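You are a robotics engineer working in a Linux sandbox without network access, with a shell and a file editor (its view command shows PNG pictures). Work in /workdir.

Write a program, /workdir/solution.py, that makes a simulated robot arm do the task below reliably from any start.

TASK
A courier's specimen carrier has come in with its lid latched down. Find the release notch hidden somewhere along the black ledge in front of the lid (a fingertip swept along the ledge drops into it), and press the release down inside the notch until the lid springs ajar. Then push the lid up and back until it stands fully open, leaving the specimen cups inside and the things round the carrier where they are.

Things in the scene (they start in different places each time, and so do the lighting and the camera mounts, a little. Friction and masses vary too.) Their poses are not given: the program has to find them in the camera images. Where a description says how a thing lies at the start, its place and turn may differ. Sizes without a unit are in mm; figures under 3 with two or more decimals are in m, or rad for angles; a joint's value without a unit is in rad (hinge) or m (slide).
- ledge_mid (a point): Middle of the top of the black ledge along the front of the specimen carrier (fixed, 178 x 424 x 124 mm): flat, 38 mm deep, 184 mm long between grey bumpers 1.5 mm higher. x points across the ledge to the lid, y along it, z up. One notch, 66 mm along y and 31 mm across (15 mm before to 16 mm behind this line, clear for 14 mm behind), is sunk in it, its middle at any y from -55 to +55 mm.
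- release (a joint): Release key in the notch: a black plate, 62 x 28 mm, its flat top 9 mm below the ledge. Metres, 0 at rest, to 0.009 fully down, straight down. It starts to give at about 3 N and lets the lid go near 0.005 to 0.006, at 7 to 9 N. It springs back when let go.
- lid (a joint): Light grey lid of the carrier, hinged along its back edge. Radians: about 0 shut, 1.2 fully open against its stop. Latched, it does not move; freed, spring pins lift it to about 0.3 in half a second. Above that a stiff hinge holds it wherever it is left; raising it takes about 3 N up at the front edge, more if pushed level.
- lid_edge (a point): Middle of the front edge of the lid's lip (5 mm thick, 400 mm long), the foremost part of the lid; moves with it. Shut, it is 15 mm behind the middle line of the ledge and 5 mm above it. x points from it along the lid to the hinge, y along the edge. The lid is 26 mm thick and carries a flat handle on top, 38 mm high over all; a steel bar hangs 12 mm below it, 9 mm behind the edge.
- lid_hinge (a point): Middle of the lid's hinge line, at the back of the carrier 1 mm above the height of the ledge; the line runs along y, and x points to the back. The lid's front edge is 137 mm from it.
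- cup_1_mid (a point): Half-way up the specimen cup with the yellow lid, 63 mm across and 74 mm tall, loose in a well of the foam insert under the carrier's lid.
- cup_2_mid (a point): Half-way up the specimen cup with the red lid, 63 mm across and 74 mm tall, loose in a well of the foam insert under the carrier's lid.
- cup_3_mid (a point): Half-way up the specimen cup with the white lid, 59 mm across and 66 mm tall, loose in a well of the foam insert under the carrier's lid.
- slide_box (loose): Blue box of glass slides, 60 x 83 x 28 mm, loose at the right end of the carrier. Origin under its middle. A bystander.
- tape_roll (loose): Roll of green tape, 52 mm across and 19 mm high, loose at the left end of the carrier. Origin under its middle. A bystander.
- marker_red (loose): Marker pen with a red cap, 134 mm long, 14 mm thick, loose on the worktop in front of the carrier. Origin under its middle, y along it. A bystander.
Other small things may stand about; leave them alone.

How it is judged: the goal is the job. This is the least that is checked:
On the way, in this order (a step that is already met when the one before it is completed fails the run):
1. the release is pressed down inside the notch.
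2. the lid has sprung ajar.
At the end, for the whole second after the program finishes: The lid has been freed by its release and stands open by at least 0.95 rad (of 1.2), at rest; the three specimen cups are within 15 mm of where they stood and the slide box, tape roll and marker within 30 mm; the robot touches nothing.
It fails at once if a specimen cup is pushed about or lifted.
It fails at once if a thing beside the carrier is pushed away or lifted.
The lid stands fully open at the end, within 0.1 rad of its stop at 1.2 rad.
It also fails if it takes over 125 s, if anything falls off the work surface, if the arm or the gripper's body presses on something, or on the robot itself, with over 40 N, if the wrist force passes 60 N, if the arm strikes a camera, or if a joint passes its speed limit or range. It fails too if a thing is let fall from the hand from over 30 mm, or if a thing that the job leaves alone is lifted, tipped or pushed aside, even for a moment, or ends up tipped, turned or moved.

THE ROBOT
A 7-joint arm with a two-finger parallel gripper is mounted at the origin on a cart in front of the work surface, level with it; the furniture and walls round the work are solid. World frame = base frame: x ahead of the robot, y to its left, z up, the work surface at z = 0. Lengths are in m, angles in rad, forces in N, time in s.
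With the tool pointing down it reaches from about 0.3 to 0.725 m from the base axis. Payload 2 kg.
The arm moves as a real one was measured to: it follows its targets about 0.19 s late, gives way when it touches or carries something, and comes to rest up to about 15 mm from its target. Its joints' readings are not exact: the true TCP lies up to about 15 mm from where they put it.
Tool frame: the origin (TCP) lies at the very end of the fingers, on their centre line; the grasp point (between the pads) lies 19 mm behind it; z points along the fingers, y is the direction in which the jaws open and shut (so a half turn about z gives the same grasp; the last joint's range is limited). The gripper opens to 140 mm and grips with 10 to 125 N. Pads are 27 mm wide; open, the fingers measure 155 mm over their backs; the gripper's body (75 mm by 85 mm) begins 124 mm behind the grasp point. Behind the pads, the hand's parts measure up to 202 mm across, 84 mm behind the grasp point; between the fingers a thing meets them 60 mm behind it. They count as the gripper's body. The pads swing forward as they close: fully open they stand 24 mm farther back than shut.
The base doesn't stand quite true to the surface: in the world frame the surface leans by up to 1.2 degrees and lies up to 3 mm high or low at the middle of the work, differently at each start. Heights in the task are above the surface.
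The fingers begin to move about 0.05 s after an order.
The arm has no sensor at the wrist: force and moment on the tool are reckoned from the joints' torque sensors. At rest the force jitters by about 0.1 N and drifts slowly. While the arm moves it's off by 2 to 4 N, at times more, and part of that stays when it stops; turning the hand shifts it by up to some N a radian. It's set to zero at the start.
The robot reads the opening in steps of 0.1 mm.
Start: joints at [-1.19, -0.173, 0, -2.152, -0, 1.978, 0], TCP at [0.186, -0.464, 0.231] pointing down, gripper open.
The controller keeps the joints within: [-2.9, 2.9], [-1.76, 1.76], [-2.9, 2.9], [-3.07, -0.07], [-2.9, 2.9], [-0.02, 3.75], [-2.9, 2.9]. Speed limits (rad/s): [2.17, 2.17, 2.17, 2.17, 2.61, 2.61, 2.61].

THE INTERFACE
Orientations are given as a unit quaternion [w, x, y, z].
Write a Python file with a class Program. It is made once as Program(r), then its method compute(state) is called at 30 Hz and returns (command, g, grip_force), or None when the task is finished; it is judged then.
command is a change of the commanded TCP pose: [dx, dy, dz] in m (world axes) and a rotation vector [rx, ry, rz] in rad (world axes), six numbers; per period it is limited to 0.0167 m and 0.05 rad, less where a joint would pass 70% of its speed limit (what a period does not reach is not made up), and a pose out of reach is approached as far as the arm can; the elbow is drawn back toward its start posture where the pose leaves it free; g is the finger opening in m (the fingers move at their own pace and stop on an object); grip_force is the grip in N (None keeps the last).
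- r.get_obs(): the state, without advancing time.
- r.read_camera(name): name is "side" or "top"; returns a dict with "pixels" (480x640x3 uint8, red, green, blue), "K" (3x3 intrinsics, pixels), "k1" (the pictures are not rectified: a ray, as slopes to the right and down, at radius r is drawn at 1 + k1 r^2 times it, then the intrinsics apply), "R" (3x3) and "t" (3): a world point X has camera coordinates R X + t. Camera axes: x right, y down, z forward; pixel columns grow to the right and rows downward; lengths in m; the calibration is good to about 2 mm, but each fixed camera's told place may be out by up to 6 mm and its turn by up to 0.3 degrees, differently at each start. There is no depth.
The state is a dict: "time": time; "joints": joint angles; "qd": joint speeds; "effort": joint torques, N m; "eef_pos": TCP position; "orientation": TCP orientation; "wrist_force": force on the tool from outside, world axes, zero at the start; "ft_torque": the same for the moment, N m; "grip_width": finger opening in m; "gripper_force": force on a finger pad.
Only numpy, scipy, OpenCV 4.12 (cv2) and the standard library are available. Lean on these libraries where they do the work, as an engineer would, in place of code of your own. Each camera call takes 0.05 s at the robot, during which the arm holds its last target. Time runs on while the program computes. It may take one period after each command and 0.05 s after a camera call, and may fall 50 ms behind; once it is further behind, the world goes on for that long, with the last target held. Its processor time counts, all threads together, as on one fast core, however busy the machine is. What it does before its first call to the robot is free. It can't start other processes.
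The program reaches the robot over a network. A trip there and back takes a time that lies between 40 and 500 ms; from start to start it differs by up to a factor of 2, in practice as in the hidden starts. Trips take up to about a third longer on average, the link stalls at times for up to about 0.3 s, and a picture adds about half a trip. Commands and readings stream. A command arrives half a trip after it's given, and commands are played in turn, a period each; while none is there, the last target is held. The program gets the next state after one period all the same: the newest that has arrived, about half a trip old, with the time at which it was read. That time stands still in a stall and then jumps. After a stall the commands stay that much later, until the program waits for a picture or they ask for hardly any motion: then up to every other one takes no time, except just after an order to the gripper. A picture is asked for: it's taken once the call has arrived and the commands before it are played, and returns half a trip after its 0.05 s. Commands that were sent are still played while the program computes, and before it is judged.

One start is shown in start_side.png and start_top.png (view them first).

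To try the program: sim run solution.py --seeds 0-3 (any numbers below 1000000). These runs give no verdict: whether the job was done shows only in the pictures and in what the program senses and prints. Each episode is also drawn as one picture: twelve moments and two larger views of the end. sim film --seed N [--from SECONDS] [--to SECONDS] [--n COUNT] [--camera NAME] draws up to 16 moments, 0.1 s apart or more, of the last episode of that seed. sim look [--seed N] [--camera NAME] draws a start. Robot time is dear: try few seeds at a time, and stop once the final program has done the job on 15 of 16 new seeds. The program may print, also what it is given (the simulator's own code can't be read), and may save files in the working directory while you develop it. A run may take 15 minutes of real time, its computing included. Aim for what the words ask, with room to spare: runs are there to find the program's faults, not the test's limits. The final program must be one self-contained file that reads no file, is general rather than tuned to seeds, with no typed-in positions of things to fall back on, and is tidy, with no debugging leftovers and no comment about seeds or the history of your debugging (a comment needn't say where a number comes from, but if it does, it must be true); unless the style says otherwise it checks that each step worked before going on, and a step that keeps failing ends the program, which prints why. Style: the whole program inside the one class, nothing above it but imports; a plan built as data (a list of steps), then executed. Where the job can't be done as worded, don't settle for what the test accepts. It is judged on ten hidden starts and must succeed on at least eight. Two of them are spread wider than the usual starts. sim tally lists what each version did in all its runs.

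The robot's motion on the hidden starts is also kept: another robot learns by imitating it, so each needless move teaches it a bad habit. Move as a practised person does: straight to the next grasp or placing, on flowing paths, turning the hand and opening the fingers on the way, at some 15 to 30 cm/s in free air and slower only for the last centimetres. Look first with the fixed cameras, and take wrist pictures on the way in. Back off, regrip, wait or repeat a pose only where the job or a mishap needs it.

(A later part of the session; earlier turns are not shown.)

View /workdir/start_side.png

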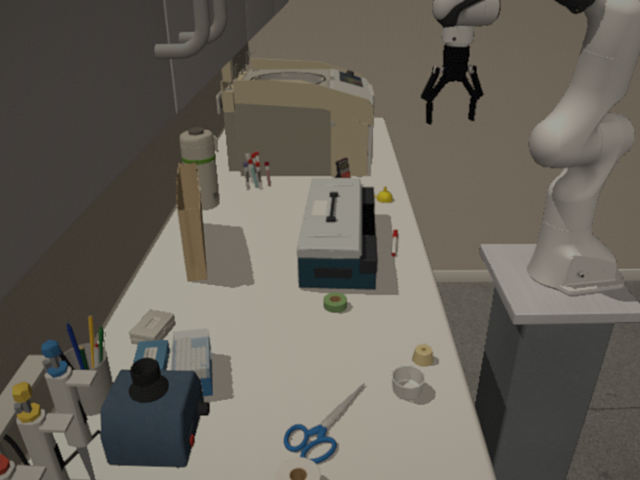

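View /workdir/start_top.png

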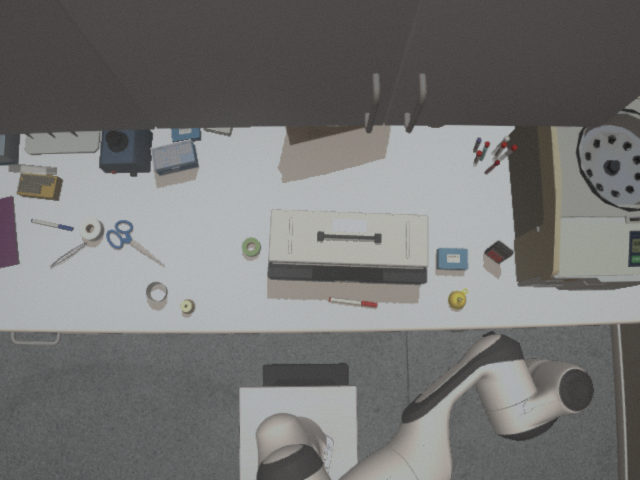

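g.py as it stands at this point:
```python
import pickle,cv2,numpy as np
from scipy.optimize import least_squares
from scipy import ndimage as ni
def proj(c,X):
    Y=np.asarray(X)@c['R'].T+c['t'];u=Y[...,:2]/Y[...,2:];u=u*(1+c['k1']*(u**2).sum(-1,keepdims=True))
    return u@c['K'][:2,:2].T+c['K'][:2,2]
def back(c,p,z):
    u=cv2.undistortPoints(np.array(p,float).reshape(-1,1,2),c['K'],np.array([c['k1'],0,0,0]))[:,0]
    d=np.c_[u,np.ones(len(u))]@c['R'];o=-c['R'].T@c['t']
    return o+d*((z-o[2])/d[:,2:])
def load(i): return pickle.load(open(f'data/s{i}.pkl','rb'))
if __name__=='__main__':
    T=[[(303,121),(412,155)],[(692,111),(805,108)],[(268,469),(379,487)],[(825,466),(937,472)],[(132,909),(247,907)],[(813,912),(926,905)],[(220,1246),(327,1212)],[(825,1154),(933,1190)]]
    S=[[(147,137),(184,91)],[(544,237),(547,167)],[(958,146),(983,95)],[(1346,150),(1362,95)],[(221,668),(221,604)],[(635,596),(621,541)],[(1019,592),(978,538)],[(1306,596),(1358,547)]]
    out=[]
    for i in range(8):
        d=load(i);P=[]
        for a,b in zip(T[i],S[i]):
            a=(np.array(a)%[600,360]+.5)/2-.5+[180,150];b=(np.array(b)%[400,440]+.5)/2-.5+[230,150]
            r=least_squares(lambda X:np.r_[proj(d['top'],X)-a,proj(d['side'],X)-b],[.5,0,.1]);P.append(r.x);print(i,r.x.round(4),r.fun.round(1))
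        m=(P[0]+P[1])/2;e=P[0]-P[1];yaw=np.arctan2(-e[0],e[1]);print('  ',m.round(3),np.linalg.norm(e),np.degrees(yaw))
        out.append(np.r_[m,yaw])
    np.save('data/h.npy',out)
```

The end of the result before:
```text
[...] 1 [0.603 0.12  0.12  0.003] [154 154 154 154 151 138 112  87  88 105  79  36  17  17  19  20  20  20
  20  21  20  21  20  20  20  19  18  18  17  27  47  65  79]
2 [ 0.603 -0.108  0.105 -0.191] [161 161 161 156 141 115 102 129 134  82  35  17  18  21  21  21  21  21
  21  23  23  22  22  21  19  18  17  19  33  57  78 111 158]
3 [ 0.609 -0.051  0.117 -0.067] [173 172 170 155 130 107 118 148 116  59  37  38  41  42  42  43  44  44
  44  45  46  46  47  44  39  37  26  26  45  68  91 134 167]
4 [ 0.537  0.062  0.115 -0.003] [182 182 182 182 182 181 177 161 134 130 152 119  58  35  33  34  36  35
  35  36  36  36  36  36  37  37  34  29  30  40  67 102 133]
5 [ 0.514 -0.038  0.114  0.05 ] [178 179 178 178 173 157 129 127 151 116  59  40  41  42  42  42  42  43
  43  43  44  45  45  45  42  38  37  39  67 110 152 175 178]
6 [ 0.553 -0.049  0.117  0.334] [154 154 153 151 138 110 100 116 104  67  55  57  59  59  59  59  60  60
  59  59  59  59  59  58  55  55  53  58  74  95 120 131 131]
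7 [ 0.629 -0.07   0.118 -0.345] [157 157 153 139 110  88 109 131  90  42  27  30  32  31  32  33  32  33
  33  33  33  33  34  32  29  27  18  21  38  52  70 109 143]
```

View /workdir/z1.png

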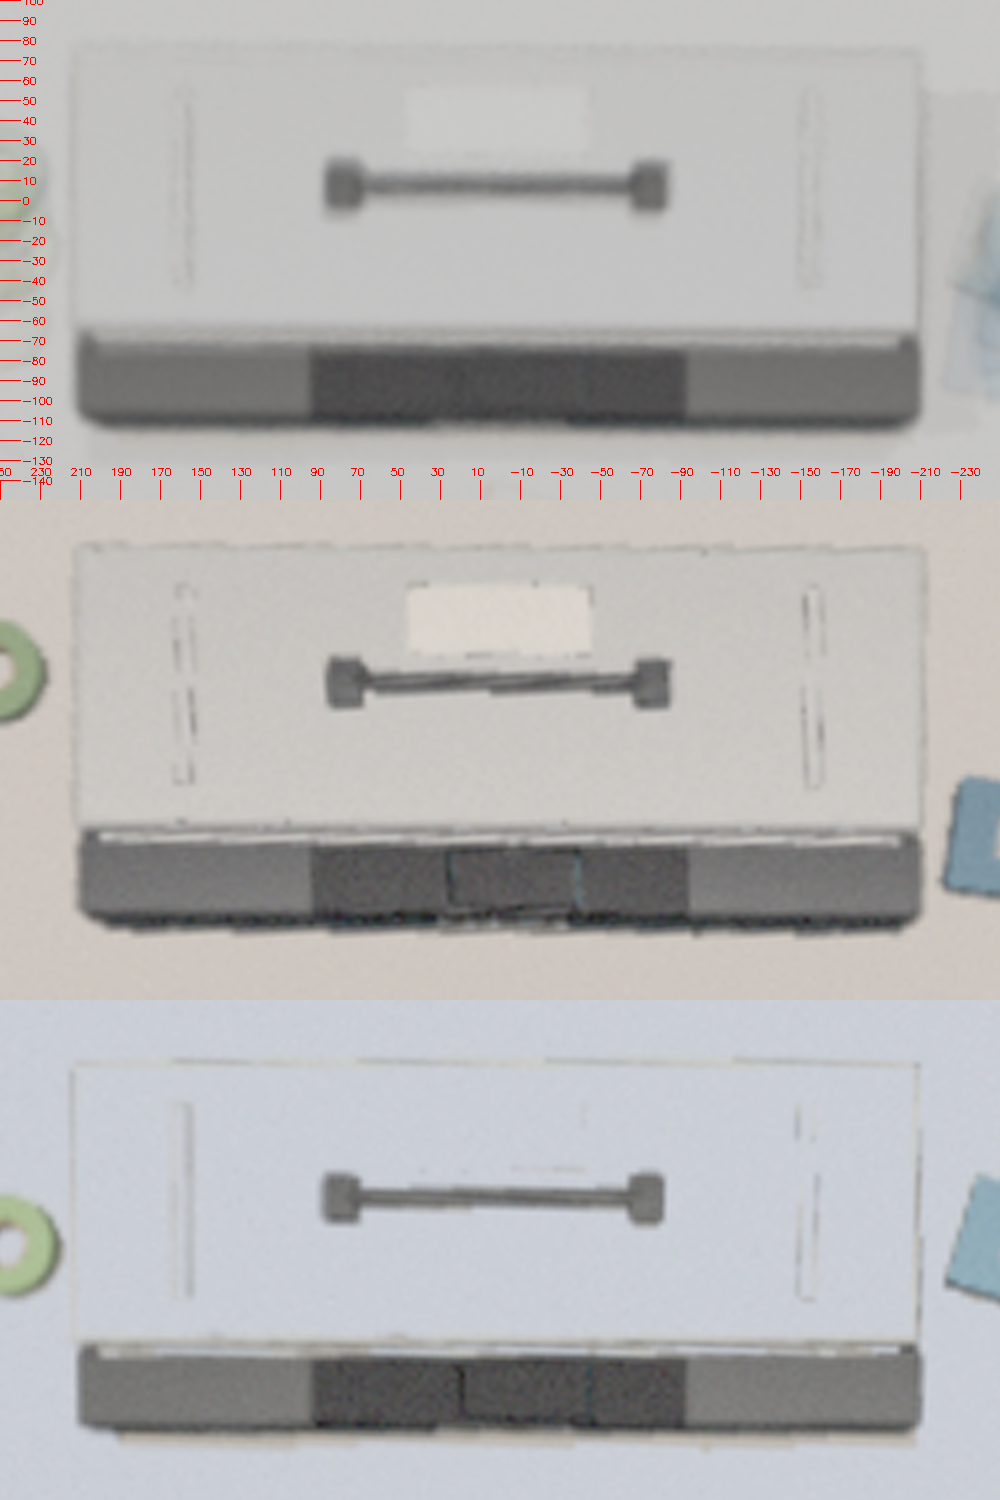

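```bash
cd /workdir; cat > vis.py <<'E'
import numpy as np, cv2
from scipy.spatial.transform import Rotation
class Vis:
    LEDGE_Z=0.085
    HANDLE=np.array([0.088,0.0,0.033])
    @staticmethod
    def project(cam,pts):
        c=pts@cam['R'].T+cam['t'];u=c[...,:2]/c[...,2:]
        u=u*(1+cam['k1']*(u**2).sum(-1,keepdims=True))
        return u@cam['K'][:2,:2].T+cam['K'][:2,2]
    def view(self,cam,origin,du,dv,us,vs):
        pts=origin+us[:,None,None]*du+vs[None,:,None]*dv
        px=self.project(cam,pts).astype(np.float32)
        grey=cv2.cvtColor(cam['pixels'],cv2.COLOR_RGB2GRAY).astype(np.float32)
        return cv2.remap(grey,px,None,cv2.INTER_LINEAR,borderMode=cv2.BORDER_REPLICATE)
    @staticmethod
    def axes(yaw): return Rotation.from_euler('z',yaw).as_matrix()
    @staticmethod
    def handle_mask(x,y):
        return (abs(x)<.005)&(abs(y)<.075)|(abs(x)<.012)&(abs(abs(y)-.075)<.009)
    def match(self,cam,origin,du,dv,dark,box,reach,step):
        us=np.arange(box[0],box[1]+step/2,step);vs=np.arange(box[2],box[3]+step/2,step)
        t=cv2.GaussianBlur(1-dark(us[:,None],vs[None,:]).astype(np.float32),(0,0),.002/step)
        n,m=[int(r/step) for r in reach]
        im=self.view(cam,origin,du,dv,us[0]+step*np.arange(-n,len(us)+n),vs[0]+step*np.arange(-m,len(vs)+m))
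        _,sc,_,(j,i)=cv2.minMaxLoc(cv2.matchTemplate(im,t,cv2.TM_CCOEFF_NORMED))
        return sc,origin+step*((i-n)*du+(j-m)*dv)
    def find(self,top,side):
        car=lambda x,y:(abs(x+.002)<.019)&(abs(y)<.212)|self.handle_mask(x-.094,y)
        best=[]
        for yaw in np.radians(np.arange(-40,41,4)):
            A=self.axes(yaw)
            best.append((*self.match(top,np.array([.5,0,self.LEDGE_Z]),A[:,0],A[:,1],car,(-.04,.14,-.232,.232),(.24,.32),.004),yaw))
        sc,p,yaw=max(best,key=lambda b:b[0])
        for _ in range(2):
            A=self.axes(yaw);xs=np.arange(0,.03,.0005);ys=np.arange(-.18,.181,.002)
            im=self.view(top,p+[0,0,.007],A[:,0],A[:,1],xs,ys)
            e=xs[np.gradient(cv2.GaussianBlur(im,(15,5),0),axis=0).argmax(0)]
            vy,vx,y0,x0=cv2.fitLine(np.c_[ys,e].astype('f4')*1000,cv2.DIST_HUBER,0,.01,.01).ravel()
            p=p+A[:,0]*((x0-y0*vx/vy)/1000-.015);yaw-=np.arctan(vx/vy)
        A=self.axes(yaw);out=[]
        for c in (top,side):
            s,h=self.match(c,p+A@self.HANDLE,A[:,0],A[:,1],self.handle_mask,(-.025,.025,-.1,.1),(.03,.05),.0005 if 0 else .001)
            out.append((s,A.T@(h-A@self.HANDLE-p)))
        return sc,p,yaw,out
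if __name__=='__main__':
    from g import load;import time
    np.set_printoptions(precision=4,suppress=True)
    for i in range(8):
        d=load(i);t=time.process_time();sc,p,yaw,o=Vis().find(d['top'],d['side']);print(i,round(sc,2),p,np.degrees(yaw).round(2),[(round(a,2),b) for a,b in o],round(time.process_time()-t,2))
E
python vis.py
cat > kin.py <<'E'
import numpy as np
from scipy.spatial.transform import Rotation as Ro
from scipy.optimize import least_squares
a=[0,0,0,.0825,-.0825,0,.088];d=[.333,0,.316,0,.384,0,.107];al=np.array([0,-1,1,1,-1,1,1])*np.pi/2
def fk(q,L=0):
    T=np.eye(4)
    for i in range(7):
        c,s,ca,sa=np.cos(q[i]),np.sin(q[i]),np.cos(al[i]),np.sin(al[i])
        T=T@np.array([[c,-s,0,a[i]],[s*ca,c*ca,-sa,-sa*d[i]],[s*sa,c*sa,ca,ca*d[i]],[0,0,0,1]])
    T[:3,3]+=T[:3,2]*L;return T
if __name__=='__main__':
    q0=np.array([-1.19,-0.17423,0,-2.1508,0,1.97857,0]);T=fk(q0);print(T);L=T[2,3]-.23205;print(L)
    for x in(.40,.43,.47,.55,.66):
      for tilt in(0,15,25,35):
        t=np.radians(tilt);z=np.array([np.sin(t),0,-np.cos(t)]);xx=np.array([0,-1,0]);R=np.c_[xx,np.cross(z,xx),z]
        f=lambda q:np.r_[fk(q,L)[:3,3]-[x,0,.11],Ro.from_matrix(fk(q)[:3,:3]@R.T).as_rotvec(),q[2]]
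        r=least_squares(f,[0,0,0,-2.3,0,2.3,1.5]);print(x,tilt,r.x.round(2),round(r.cost,6))
E
python kin.py
```

```text
0 0.87 [ 0.5048 -0.1137  0.085 ] -17.55 [(0.98, array([0.002, 0.004, 0.   ])), (0.93, array([-0.008,  0.021,  0.   ]))] 0.54
1 0.87 [0.5115 0.12   0.085 ] 0.36 [(0.99, array([ 0.001,  0.001, -0.   ])), (0.92, array([ 0.005, -0.001, -0.   ]))] 0.38
2 0.87 [ 0.5139 -0.0847  0.085 ] -11.44 [(0.98, array([ 0.002, -0.005,  0.   ])), (0.94, array([-0.001,  0.022,  0.   ]))] 0.33
3 0.88 [ 0.5205 -0.0455  0.085 ] -4.07 [(0.98, array([0.001, 0.001, 0.   ])), (0.92, array([0.001, 0.005, 0.   ]))] 0.38
4 0.94 [0.4429 0.064  0.085 ] -0.03 [(0.99, array([ 0.002, -0.001, -0.   ])), (0.93, array([ 0.01 ,  0.006, -0.   ]))] 0.35
5 0.94 [ 0.4237 -0.0414  0.085 ] 2.91 [(0.99, array([0.002, 0.   , 0.   ])), (0.94, array([0.004, 0.008, 0.   ]))] 0.38
6 0.91 [ 0.4705 -0.0788  0.085 ] 19.34 [(0.99, array([0.002, 0.001, 0.   ])), (0.93, array([0.   , 0.007, 0.   ]))] 0.29
7 0.88 [ 0.5472 -0.0385  0.085 ] -20.0 [(0.99, array([ 0.001, -0.001, -0.   ])), (0.91, array([ 0.001, -0.   , -0.   ]))] 0.27
[[ 3.71659129e-01 -9.28368967e-01  7.43319249e-04  1.85855806e-01]
 [-9.28367111e-01 -3.71659872e-01 -1.85673670e-03 -4.64249104e-01]
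 [ 1.99999867e-03  1.20610480e-16 -9.99998000e-01  4.75917995e-01]
 [ 0.00000000e+00  0.00000000e+00  0.00000000e+00  1.00000000e+00]]
0.24386799462026762
0.4 0 [ 0.   -0.34 -0.   -2.65  0.    2.31  1.57] 0.0
0.4 15 [ 0.   -0.58  0.   -2.94  0.    2.63  1.57] 0.0
0.4 25 [ 0.   -0.7  -0.   -3.13  0.    2.86  1.57] 0.0
0.4 35 [ 0.   -0.75 -0.   -3.3   0.    3.16  1.57] 0.0
0.43 0 [ 0.   -0.25 -0.   -2.56  0.    2.31  1.57] 0.0
0.43 15 [ 0.   -0.46  0.   -2.86  0.    2.66  1.57] 0.0
0.43 25 [ 0.   -0.56  0.   -3.04  0.    2.92  1.57] 0.0
0.43 35 [ 0.   -0.57  0.   -3.21  0.    3.25  1.57] 0.0
0.47 0 [ 0.   -0.13  0.   -2.43  0.    2.31  1.57] 0.0
0.47 15 [-0.   -0.32  0.   -2.74 -0.    2.68  1.57] 0.0
0.47 25 [-0.   -0.4   0.   -2.93 -0.    2.96  1.57] 0.0
0.47 35 [ 0.   -0.39  0.   -3.08  0.    3.3   1.57] 0.0
0.55 0 [ 0.    0.1   0.   -2.16  0.    2.26  1.57] 0.0
0.55 15 [ 0.   -0.09 -0.   -2.49 -0.    2.67  1.57] 0.0
0.55 25 [-0.   -0.15  0.   -2.68 -0.    2.97  1.57] 0.0
0.55 35 [-0.   -0.14  0.   -2.84 -0.    3.31  1.57] 0.0
0.66 0 [ 0.    0.41 -0.   -1.71  0.    2.12  1.57] 0.0
0.66 15 [ 0.    0.21 -0.   -2.11 -0.    2.58  1.57] 0.0
0.66 25 [ 0.    0.14  0.   -2.32  0.    2.89  1.57] 0.0
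0.66 35 [ 0.    0.12  0.   -2.49  0.    3.22  1.57] 0.0
```

```bash
cd /workdir; (sed '/^if __name__/,$d' vis.py; cat <<'E'
import pickle
class Program(Vis):
    def __init__(s,r):
        s.r=r;s.log=[];s.pics=[];s.gen=s.run();s.tag=''
    def compute(s,st):
        s.st=st
        try: c=next(s.gen)
        except StopIteration:
            pickle.dump(dict(log=s.log,pics=s.pics,O=s.O,A=s.A),open('data/e.pkl','wb'));return None
        s.log.append((s.tag,s.p.copy(),s.R.as_quat(),st));return c,0.0,60
    def to(s,p,R):
        c=np.r_[p-s.p,(R*s.R.inv()).as_rotvec()];s.p=p.copy();s.R=R;return c
    def move(s,l,T,tag,R=None,smooth=False):
        s.tag=tag;p=s.O+s.A@np.array(l);p0=s.p.copy();R0=s.R;w=((R or R0)*R0.inv()).as_rotvec();n=int(T*30)
        for i in range(1,n+1):
            u=i/n
            if smooth:u=u*u*(3-2*u)
            yield s.to(p0+u*(p-p0),Rotation.from_rotvec(w*u)*R0)
    def wait(s,T):
        s.tag='wait'
        for i in range(int(T*30)): yield np.zeros(6)
    def pic(s):
        c=s.r.read_camera('side');s.pics.append((c,s.r.get_obs()))
    def hand(s,tilt):
        t=np.radians(tilt);z=np.array([np.sin(t),0,-np.cos(t)]);x=np.array([0,-1,0])
        return Rotation.from_matrix(s.A@np.c_[x,np.cross(z,x),z])
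    def run(s):
        s.p=s.st['eef_pos'].copy();s.R=Rotation.from_quat(s.st['orientation'],scalar_first=True)
        top,side=s.r.read_camera('top'),s.r.read_camera('side');s.pics.append((side,s.st))
        sc,s.O,yaw,o=s.find(top,side);s.A=s.axes(yaw);print(s.O,yaw,o)
        yield from s.move([-.005,-.09,.06],2.8,'go',s.hand(10),True)
        s.pic()
        yield from s.wait(1);s.pic()
        yield from s.move([-.005,-.09,.02],1,'down',None,True)
        yield from s.wait(.7);s.pic()
        yield from s.move([-.005,-.09,-.02],2,'touch')
        yield from s.wait(1);s.pic()
        yield from s.move([.025,-.09,-.02],1.5,'lip')
        yield from s.wait(1);s.pic()
        yield from s.move([0,-.09,-.02],1,'back')
        yield from s.wait(1);s.pic()
        yield from s.move([0,.05,-.02],4,'sweep')
        yield from s.wait(1);s.pic()
        yield from s.move([0,.05,.06],2,'up')
        yield from s.wait(1);s.pic()
E
) > e1.py
cat > pl.py <<'E'
import pickle,sys,numpy as np,cv2
d=pickle.load(open(sys.argv[1],'rb'));O,A=d['O'],d['A'];np.set_printoptions(precision=1,suppress=True,linewidth=200,formatter={'float':lambda x:f'{x:7.1f}'})
k=int(sys.argv[2]) if len(sys.argv)>2 else 5
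for i,(tag,p,q,st) in enumerate(d['log']):
    if i%k==0: print(f"{i:4d} {tag:7s}{st['time']:6.2f}",A.T@(p-O)*1e3,A.T@(st['eef_pos']-O)*1e3,A.T@st['wrist_force'])
E
sim run e1.py --seeds 3; python pl.py data/e.pkl; ls pics
```

```text
seed 3: ran (26.52 s)
  peaks (forces smoothed over 0.04 s; joint_speed as a share of its limit): {'wrist_N': 29.7, 'joint_speed': 0.25}
  printed:
    [ 0.52047416 -0.04553916  0.085     ] -0.07096946680632223 [(0.9780949950218201, array([0.001, 0.001, 0.   ])), (0.9168728590011597, array([0.001, 0.005, 0.   ]))]
seed 3 drawn, picture: /workdir/pics/film_9_3.png
1 run
   0 go       0.00 [ -303.5  -441.6   147.0] [ -303.6  -441.7   147.1] [    0.0     0.0     0.0]
   5 go       0.88 [ -299.3  -436.6   145.8] [ -303.7  -441.7   147.1] [   -0.1    -0.2    -0.1]
  10 go       1.04 [ -289.6  -425.2   143.0] [ -303.7  -441.7   147.1] [   -0.1    -0.2    -0.7]
  15 go       1.20 [ -275.3  -408.3   138.8] [ -303.1  -441.5   147.1] [   -1.2    -1.1    -1.4]
  20 go       1.38 [ -257.0  -386.8   133.5] [ -298.7  -438.6   146.4] [    0.3    -1.1    -1.1]
  25 go       1.52 [ -235.5  -361.5   127.2] [ -289.9  -429.2   142.8] [   -0.4    -3.1    -1.3]
  30 go       1.70 [ -211.6  -333.4   120.2] [ -273.1  -410.2   137.5] [   -1.5    -1.9    -1.3]
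  35 go       1.86 [ -186.1  -303.3   112.8] [ -253.7  -388.9   132.5] [    0.2    -1.9    -2.3]
  40 go       2.01 [ -159.7  -272.1   105.1] [ -233.6  -365.8   127.1] [   -0.5    -1.1    -3.2]
  45 go       2.20 [ -133.1  -240.8    97.3] [ -207.3  -334.9   119.6] [   -2.2     0.0    -2.1]
  50 go       2.38 [ -107.1  -210.2    89.8] [ -179.9  -302.8   111.7] [   -0.8    -2.3    -0.9]
  55 go       2.53 [  -82.4  -181.2    82.6] [ -154.3  -272.2   104.2] [   -0.8    -1.2    -1.7]
  60 go       2.68 [  -59.9  -154.7    76.0] [ -130.6  -243.4    97.2] [   -0.4    -2.2    -2.5]
  65 go       2.84 [  -40.3  -131.5    70.3] [ -107.3  -213.7    91.1] [    1.5    -1.2    -0.3]
  70 go       3.03 [  -24.2  -112.7    65.6] [  -81.9  -180.1    85.7] [    0.3    -0.7    -1.8]
  75 go       3.21 [  -12.6   -99.0    62.2] [  -60.2  -152.7    79.7] [    1.1    -1.8    -0.0]
  80 go       3.37 [   -6.1   -91.3    60.3] [  -43.6  -130.3    72.8] [    0.1    -1.0    -3.4]
  85 wait     3.97 [   -5.0   -90.0    60.0] [  -11.3   -86.0    60.5] [    0.2     0.6    -1.9]
  90 wait     4.14 [   -5.0   -90.0    60.0] [  -10.9   -86.8    60.3] [   -0.5    -1.1    -1.0]
  95 wait     4.30 [   -5.0   -90.0    60.0] [  -10.9   -87.6    60.4] [   -0.4    -0.6    -0.8]
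 100 wait     4.47 [   -5.0   -90.0    60.0] [  -10.9   -87.8    60.7] [   -1.4    -1.2    -0.5]
 105 wait     4.60 [   -5.0   -90.0    60.0] [  -11.0   -87.8    60.8] [   -1.2    -1.6    -0.2]
 110 wait     4.80 [   -5.0   -90.0    60.0] [  -11.0   -87.6    60.8] [   -1.7    -0.8    -0.5]
 115 down     5.41 [   -5.0   -90.0    59.5] [  -11.0   -87.3    60.7] [   -1.2    -0.8    -1.1]
 120 down     5.55 [   -5.0   -90.0    54.5] [  -10.9   -87.1    60.6] [   -0.6    -0.8    -1.0]
 125 down     5.72 [   -5.0   -90.0    45.9] [  -10.9   -87.1    60.6] [   -0.0    -1.0    -0.7]
 130 down     5.89 [   -5.0   -90.0    36.0] [  -10.3   -87.5    60.0] [   -0.3    -0.3    -1.6]
 135 down     6.07 [   -5.0   -90.0    27.0] [   -8.4   -87.7    55.9] [    0.0    -0.2    -0.4]
 140 down     6.19 [   -5.0   -90.0    21.1] [   -6.8   -87.8    50.5] [    1.1    -0.5    -0.1]
 145 wait     6.39 [   -5.0   -90.0    20.0] [   -6.0   -88.0    38.4] [   -0.0    -0.7    -0.9]
 150 wait     6.58 [   -5.0   -90.0    20.0] [   -6.1   -87.9    28.2] [    0.3    -0.3    -0.4]
 155 wait     6.75 [   -5.0   -90.0    20.0] [   -6.2   -87.7    22.7] [    0.2    -0.8    -0.5]
 160 wait     6.89 [   -5.0   -90.0    20.0] [   -6.1   -87.6    21.9] [   -0.8    -1.3    -1.1]
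 165 touch    7.08 [   -5.0   -90.0    19.3] [   -6.0   -87.6    22.0] [   -1.3    -1.8    -0.7]
 170 touch    7.67 [   -5.0   -90.0    16.0] [   -5.9   -87.5    22.2] [   -0.6    -1.8    -0.8]
 175 touch    7.84 [   -5.0   -90.0    12.7] [   -5.9   -87.5    22.2] [   -0.7    -1.8    -0.9]
 180 touch    8.01 [   -5.0   -90.0     9.3] [   -5.7   -87.7    21.5] [   -0.4    -1.5    -0.8]
 185 touch    8.18 [   -5.0   -90.0     6.0] [   -5.7   -87.8    18.8] [    0.1    -2.4    -2.0]
 190 touch    8.32 [   -5.0   -90.0     2.7] [   -5.8   -87.8    16.1] [    0.2    -2.3    -1.0]
 195 touch    8.52 [   -5.0   -90.0    -0.7] [   -5.8   -87.8    12.0] [   -0.2    -0.9    -2.7]
 200 touch    8.69 [   -5.0   -90.0    -4.0] [   -5.7   -87.8     8.4] [   -0.2    -0.6    -1.2]
 205 touch    8.86 [   -5.0   -90.0    -7.3] [   -5.7   -87.8     5.1] [    0.1    -0.6    -1.9]
 210 touch    8.99 [   -5.0   -90.0   -10.7] [   -5.5   -87.8     3.9] [   -2.8     0.2     4.3]
 215 touch    9.17 [   -5.0   -90.0   -14.0] [   -5.6   -87.8     3.9] [   -3.0     0.2     5.0]
 220 touch    9.32 [   -5.0   -90.0   -17.3] [   -5.5   -87.8     3.8] [   -4.9     0.6     8.3]
 225 wait     9.52 [   -5.0   -90.0   -20.0] [   -5.5   -87.7     3.7] [   -6.5     0.8    11.9]
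 230 wait     9.66 [   -5.0   -90.0   -20.0] [   -5.5   -87.7     3.6] [   -7.5     1.1    14.7]
 235 wait     9.85 [   -5.0   -90.0   -20.0] [   -5.5   -87.7     3.5] [   -8.7     1.4    17.2]
 240 wait    10.02 [   -5.0   -90.0   -20.0] [   -5.4   -87.7     3.5] [   -8.4     1.5    17.7]
 245 wait    10.16 [   -5.0   -90.0   -20.0] [   -5.4   -87.7     3.5] [   -8.4     1.4    17.6]
 250 wait    10.34 [   -5.0   -90.0   -20.0] [   -5.4   -87.6     3.5] [   -8.7     1.1    17.4]
 255 lip     10.49 [   -4.3   -90.0   -20.0] [   -5.4   -87.6     3.5] [   -8.9     1.1    17.6]
 260 lip     11.08 [   -1.0   -90.0   -20.0] [   -5.4   -87.6     3.5] [   -8.5     1.3    17.4]
 265 lip     11.26 [    2.3   -90.0   -20.0] [   -5.4   -87.6     3.5] [   -8.6     1.2    17.5]
 270 lip     11.43 [    5.7   -90.0   -20.0] [   -5.4   -87.6     3.5] [   -9.0     1.1    17.1]
 275 lip     11.59 [    9.0   -90.0   -20.0] [   -5.4   -87.6     3.5] [   -9.4     0.9    16.7]
 280 lip     11.77 [   12.3   -90.0   -20.0] [   -5.3   -87.6     3.6] [   -9.6     0.4    16.2]
 285 lip     11.93 [   15.7   -90.0   -20.0] [   -5.2   -87.6     3.6] [   -9.8     0.8    15.2]
 290 lip     12.09 [   19.0   -90.0   -20.0] [   -5.0   -87.6     3.7] [  -12.4     0.9    16.7]
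 295 lip     12.27 [   22.3   -90.0   -20.0] [   -4.8   -87.6     3.7] [  -14.8     1.1    18.5]
 300 wait    12.43 [   25.0   -90.0   -20.0] [   -4.7   -87.6     3.7] [  -16.4     0.9    19.3]
 305 wait    12.55 [   25.0   -90.0   -20.0] [   -4.7   -87.7     3.7] [  -17.6     1.4    19.3]
 310 wait    12.77 [   25.0   -90.0   -20.0] [   -4.5   -87.8     3.7] [  -19.0     0.4    20.5]
 315 wait    12.93 [   25.0   -90.0   -20.0] [   -4.5   -87.8     3.7] [  -19.6     1.1    20.5]
 320 wait    13.10 [   25.0   -90.0   -20.0] [   -4.5   -87.8     3.7] [  -19.7     1.1    20.4]
 325 wait    13.27 [   25.0   -90.0   -20.0] [   -4.5   -87.8     3.7] [  -19.6     1.1    20.2]
 330 back    13.43 [   24.2   -90.0   -20.0] [   -4.5   -87.8     3.7] [  -19.3     1.0    20.1]
 335 back    14.03 [   20.0   -90.0   -20.0] [   -4.5   -87.8     3.7] [  -19.7     1.1    20.4]
 340 back    14.22 [   15.8   -90.0   -20.0] [   -4.5   -87.8     3.7] [  -19.8     1.4    20.4]
 345 back    14.35 [   11.7   -90.0   -20.0] [   -4.5   -87.8     3.7] [  -19.2     1.2    20.1]
 350 back    14.55 [    7.5   -90.0   -20.0] [   -4.6   -87.8     3.7] [  -19.0     1.7    20.2]
 355 back    14.72 [    3.3   -90.0   -20.0] [   -4.7   -87.8     3.6] [  -18.9     2.3    21.7]
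 360 wait    14.87 [   -0.0   -90.0   -20.0] [   -4.9   -87.8     3.5] [  -16.0     1.5    19.8]
 365 wait    14.93 [   -0.0   -90.0   -20.0] [   -5.0   -87.8     3.5] [  -14.7     1.6    18.9]
 370 wait    15.22 [   -0.0   -90.0   -20.0] [   -5.2   -87.7     3.5] [  -11.4     1.0    17.9]
 375 wait    15.38 [   -0.0   -90.0   -20.0] [   -5.2   -87.7     3.5] [  -10.8     1.2    18.0]
 380 wait    15.51 [   -0.0   -90.0   -20.0] [   -5.2   -87.7     3.5] [  -10.3     0.9    17.2]
 385 wait    15.72 [   -0.0   -90.0   -20.0] [   -5.2   -87.7     3.5] [  -10.1     0.9    17.3]
 390 sweep   15.88 [    0.0   -88.8   -20.0] [   -5.2   -87.7     3.5] [  -10.0     0.8    17.4]
 395 sweep   16.43 [   -0.0   -83.0   -20.0] [   -5.2   -87.7     3.5] [  -10.1     0.7    17.5]
 400 sweep   16.61 [   -0.0   -77.2   -20.0] [   -5.2   -87.6     3.5] [  -10.2     0.5    17.6]
 405 sweep   16.77 [    0.0   -71.3   -20.0] [   -5.2   -87.4     3.5] [  -11.2    -2.5    17.5]
 410 sweep   16.94 [    0.0   -65.5   -20.0] [   -5.2   -87.3     3.5] [  -11.8    -3.6    17.5]
 415 sweep   17.09 [   -0.0   -59.7   -20.0] [   -5.1   -87.1     3.5] [  -10.6    -5.2    17.8]
 420 sweep   17.27 [   -0.0   -53.8   -20.0] [   -5.1   -86.9     3.4] [   -9.9    -6.9    17.7]
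 425 sweep   17.44 [    0.0   -48.0   -20.0] [   -5.0   -86.7     3.4] [  -10.9    -8.5    18.3]
 430 sweep   17.56 [    0.0   -42.2   -20.0] [   -5.0   -86.6     3.4] [  -10.6   -10.2    17.1]
 435 sweep   17.78 [   -0.0   -36.3   -20.0] [   -4.9   -86.3     3.4] [  -10.1   -13.3    16.7]
 440 sweep   17.91 [   -0.0   -30.5   -20.0] [   -4.9   -86.2     3.3] [   -9.9   -14.7    16.9]
 445 sweep   18.11 [    0.0   -24.7   -20.0] [   -4.8   -86.0     3.3] [  -10.0   -18.4    16.7]
 450 sweep   18.28 [    0.0   -18.8   -20.0] [   -0.3   -75.2     2.9] [    1.2    -6.5     2.0]
 455 sweep   18.42 [   -0.0   -13.0   -20.0] [    2.2   -66.5     2.7] [   -3.6   -15.2     8.3]
 460 sweep   18.61 [   -0.0    -7.2   -20.0] [    4.2   -57.9     2.8] [   -2.4   -12.2     9.3]
 465 sweep   18.76 [    0.0    -1.3   -20.0] [    5.3   -52.2     2.9] [   -2.8   -12.8     8.8]
 470 sweep   18.92 [    0.0     4.5   -20.0] [    6.5   -45.6     2.9] [   -2.1   -12.8     9.6]
 475 sweep   19.11 [   -0.0    10.3   -20.0] [    7.9   -37.2     2.9] [   -1.8   -11.8     9.1]
 480 sweep   19.26 [   -0.0    16.2   -20.0] [    9.0   -30.9     2.7] [   -1.7   -12.6    10.1]
 485 sweep   19.44 [    0.0    22.0   -20.0] [    8.1   -18.0    -0.6] [    1.3    -2.9     0.2]
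 490 sweep   19.59 [    0.0    27.8   -20.0] [    4.2     0.1    -9.9] [   -0.7    -9.1     4.5]
 495 sweep   19.74 [   -0.0    33.7   -20.0] [    4.2     0.9   -10.0] [   -0.2    -8.4     5.2]
 500 sweep   19.94 [   -0.0    39.5   -20.0] [    4.4     3.3    -9.9] [   -0.1    -7.5     5.7]
 505 sweep   20.11 [    0.0    45.3   -20.0] [    4.5     9.8    -9.9] [    0.3    -8.9     2.8]
 510 wait    20.26 [   -0.0    50.0   -20.0] [    4.6    15.5    -9.8] [   -1.3   -12.0     3.8]
 515 wait    20.43 [   -0.0    50.0   -20.0] [    4.6    15.6    -9.8] [   -3.4   -12.7     6.2]
 520 wait    20.62 [   -0.0    50.0   -20.0] [    4.7    15.7    -9.7] [   -3.1   -15.5     6.5]
 525 wait    20.77 [   -0.0    50.0   -20.0] [    4.7    15.7    -9.6] [   -4.4   -15.8     7.0]
 530 wait    20.93 [   -0.0    50.0   -20.0] [    4.7    15.7    -9.6] [   -4.1   -15.9     7.3]
 535 wait    21.11 [   -0.0    50.0   -20.0] [    4.7    15.7    -9.6] [   -4.2   -15.7     7.2]
 540 up      21.26 [   -0.0    50.0   -18.7] [    4.7    15.7    -9.6] [   -4.2   -15.7     7.1]
 545 up      21.86 [   -0.0    50.0   -12.0] [    4.7    15.7    -9.6] [   -3.9   -15.7     6.9]
 550 up      22.02 [   -0.0    50.0    -5.3] [    4.7    15.7    -9.6] [   -3.9   -15.7     6.5]
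 555 up      22.16 [   -0.0    50.0     1.3] [    4.8    15.8    -9.5] [   -3.2   -15.8     4.3]
 560 up      22.37 [   -0.0    50.0     8.0] [    4.8    15.8    -9.4] [   -1.4   -15.5    -0.1]
 565 up      22.49 [   -0.0    50.0    14.7] [    4.9    15.8    -9.3] [   -0.6   -15.5    -3.1]
 570 up      22.70 [   -0.0    50.0    21.3] [    4.8    15.8    -9.1] [    2.4   -15.2    -9.4]
 575 up      22.81 [   -0.0    50.0    28.0] [    4.8    15.7    -8.4] [    2.6   -14.0   -10.0]
 580 up      23.00 [   -0.0    50.0    34.7] [    4.7    15.6    -5.7] [    5.4   -15.1   -13.0]
 585 up      23.19 [   -0.0    50.0    41.3] [    4.3    15.6    -4.1] [    5.6   -13.4   -16.2]
 590 up      23.35 [   -0.0    50.0    48.0] [    3.3    15.5    -1.0] [    5.1   -15.5   -15.9]
 595 up      23.52 [   -0.0    50.0    54.7] [    3.3    18.9     7.2] [   -0.6    -2.7    -5.1]
 600 wait    23.69 [   -0.0    50.0    60.0] [    8.4    41.5    31.5] [   -1.2     0.2    -0.7]
 605 wait    23.84 [   -0.0    50.0    60.0] [    7.9    48.3    45.2] [   -1.0    -0.1     0.2]
 610 wait    24.02 [   -0.0    50.0    60.0] [    6.3    47.8    51.6] [    0.4    -0.7    -1.2]
 615 wait    24.15 [   -0.0    50.0    60.0] [    6.4    47.7    54.5] [   -0.3    -1.1    -2.9]
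 620 wait    24.35 [   -0.0    50.0    60.0] [    6.5    47.5    55.4] [   -1.1    -0.0    -1.6]
 625 wait    24.52 [   -0.0    50.0    60.0] [    6.5    47.3    55.4] [   -0.8    -0.6    -1.9]
film_9_3.png
look_1.png
look_2.png
look_3.png
```

View /workdir/pics/film_9_3.png

```bash
cd /workdir; cp data/e.pkl data/e1_3.pkl; cat > pp.py <<'E'
import pickle,sys,numpy as np,cv2
from g import proj
d=pickle.load(open(sys.argv[1],'rb'));ims=[]
g=lambda x:(255*(x/255.)**0.6).astype('uint8')
P=d['pics'][1:];c0=proj(P[0][0],d['O']+[0,0,.07]).astype(int)
for c,st in P:
    x0,y0=c0-[70,75];im=cv2.resize(g(c['pixels'][y0:y0+130,x0:x0+120,::-1]),None,fx=4,fy=4,interpolation=cv2.INTER_CUBIC)
    p=(proj(c,st['eef_pos'])-[x0,y0]+.5)*4;cv2.circle(im,tuple(p.astype(int)),2,(0,0,255),-1);ims.append(im)
while len(ims)%4: ims.append(ims[0]*0)
cv2.imwrite('z1.png',np.vstack([np.hstack(ims[i:i+4]) for i in range(0,len(ims),4)]))
E
python pp.py data/e.pkl
```

View /workdir/z1.png

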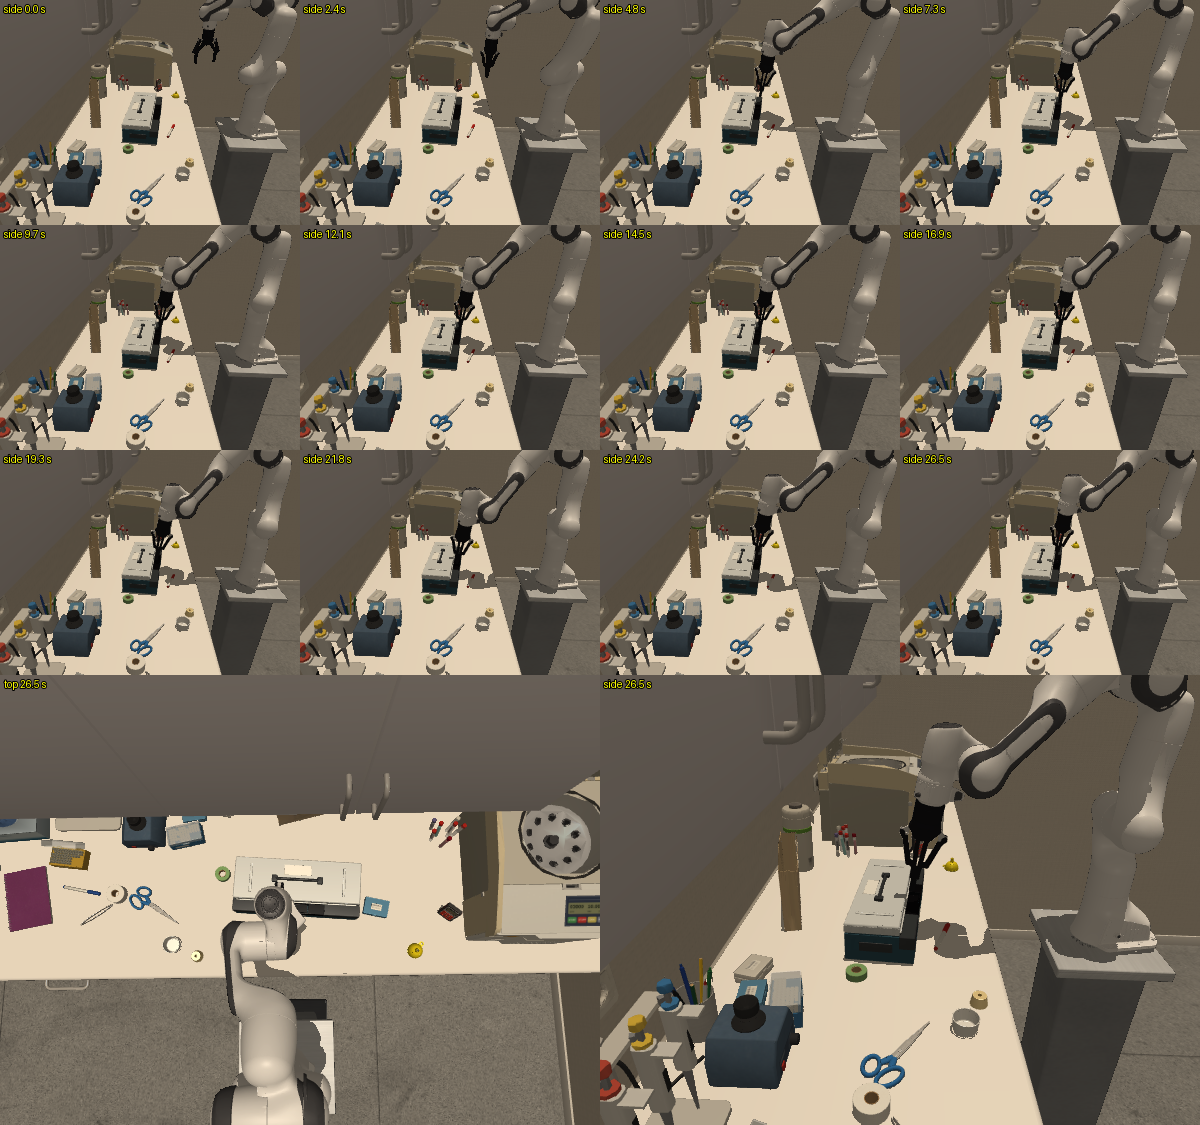

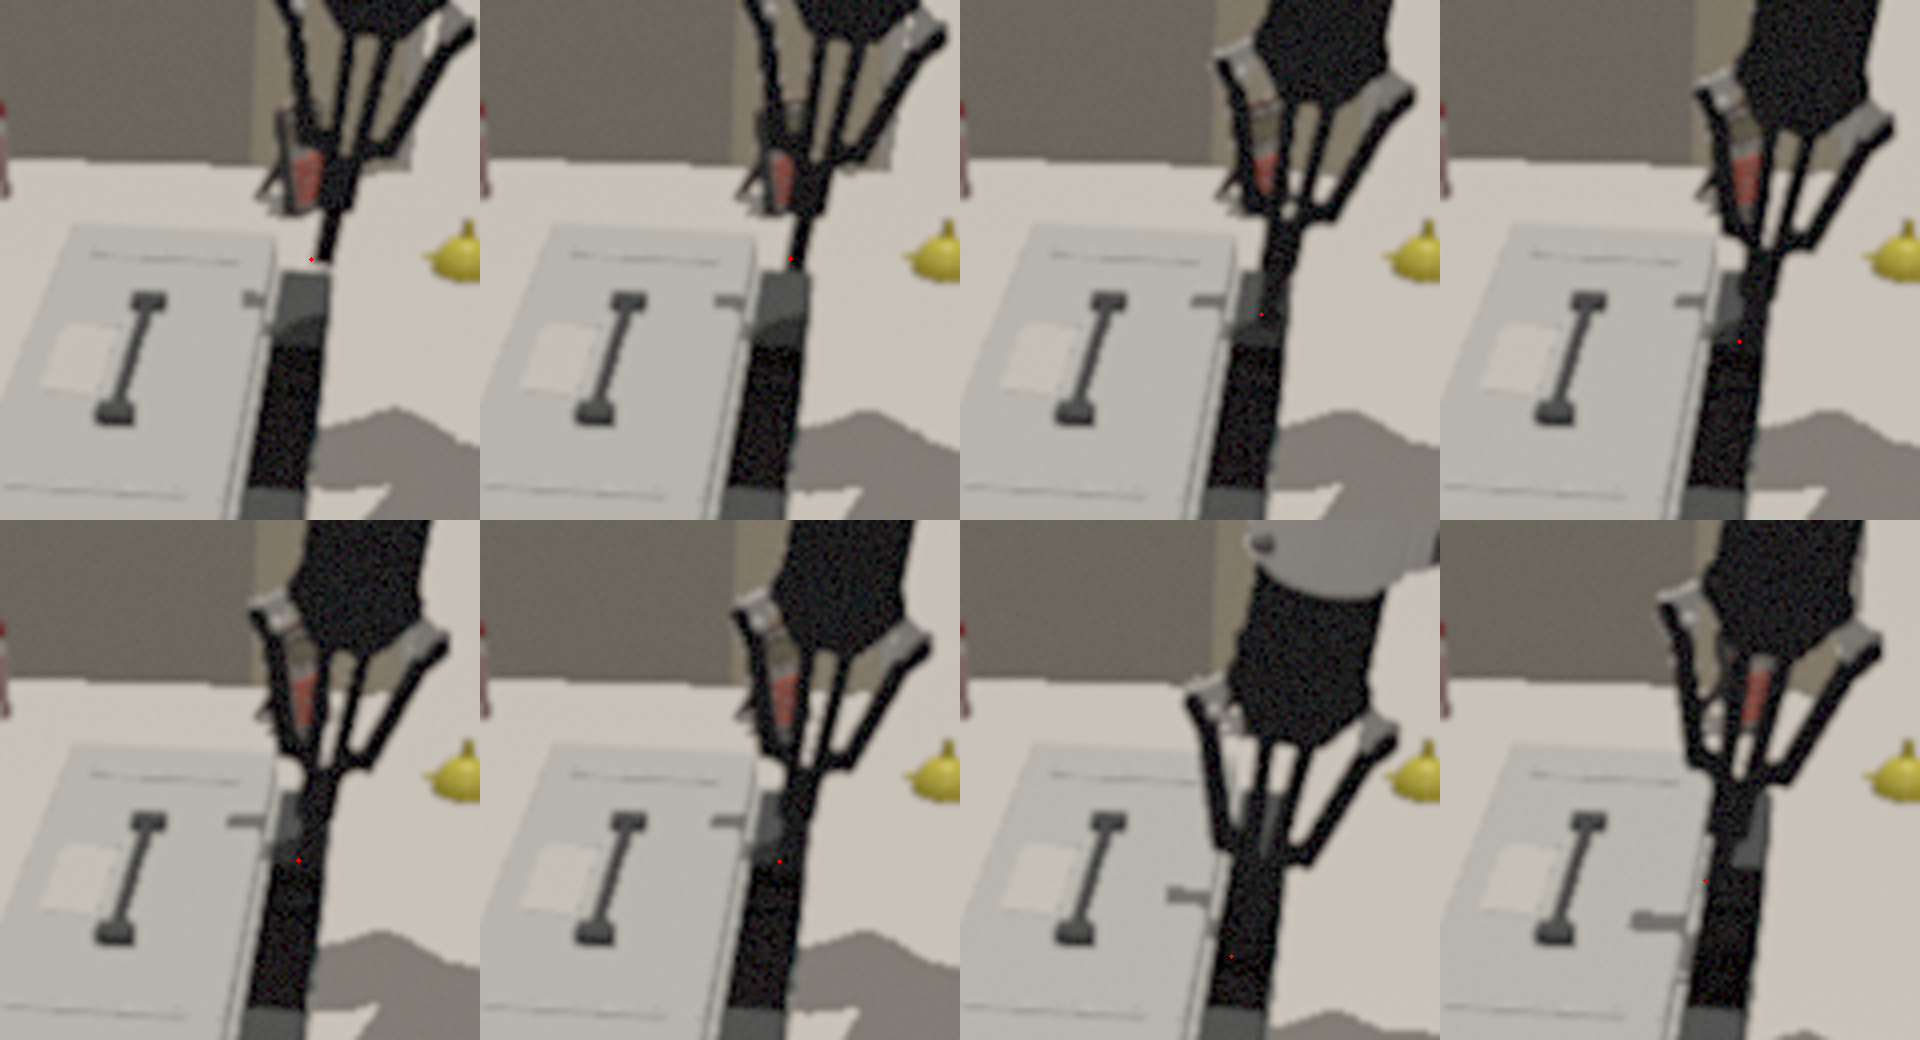

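```bash
cd /workdir; cat > v3.py <<'E'
from vis import *;import pickle
d=pickle.load(open('data/e1_3.pkl','rb'));V=Vis();ims=[]
print(d['pics'][1][0].keys())
for k in (2,3,7):
    c,st=d['pics'][k];R=Rotation.from_quat(st['orientation'],scalar_first=True).as_matrix()
    us=np.arange(.24,-.02,-.0003);vs=np.arange(-.09,.09,.0003)
    im=V.view(c,st['eef_pos'],-R[:,2],R[:,1],us,vs);im=cv2.cvtColor((255*(im/255)**.6).astype('uint8'),cv2.COLOR_GRAY2BGR)
    for u in range(-10,240,10): y=int((.24-u/1e3)/.0003);cv2.line(im,(0,y),(600,y),(0,120,255),1) if u%50==0 else cv2.line(im,(0,y),(15,y),(0,0,255));cv2.putText(im,str(u),(17,y+4),0,.4,(0,0,255))
    for v in range(-80,90,10): x=int((v/1e3+.09)/.0003);cv2.line(im,(x,850),(x,866),(0,0,255));cv2.putText(im,str(v),(x-12,845),0,.35,(0,0,255))
    ims.append(im);print(st['grip_width'])
cv2.imwrite('z1.png',np.hstack(ims))
for c,st in d['pics'][1:3]: print(st['time'],st['eef_pos'],st['qd'])
E
python v3.py
```

View /workdir/z1.png

```text
dict_keys(['pixels', 'K', 'k1', 'R', 't'])
0.0
0.0
-0.0
3.9333 [ 0.50275321 -0.13081733  0.14563023] [ 0.05971959  0.04592714 -0.031782    0.02806607 -0.02528113  0.01129001
  0.06600767]
5.375 [ 0.5033331  -0.13186401  0.14573403] [ 0.0561963   0.00377475 -0.0551259   0.00089396 -0.01153203  0.00105381
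  0.00985477]
```

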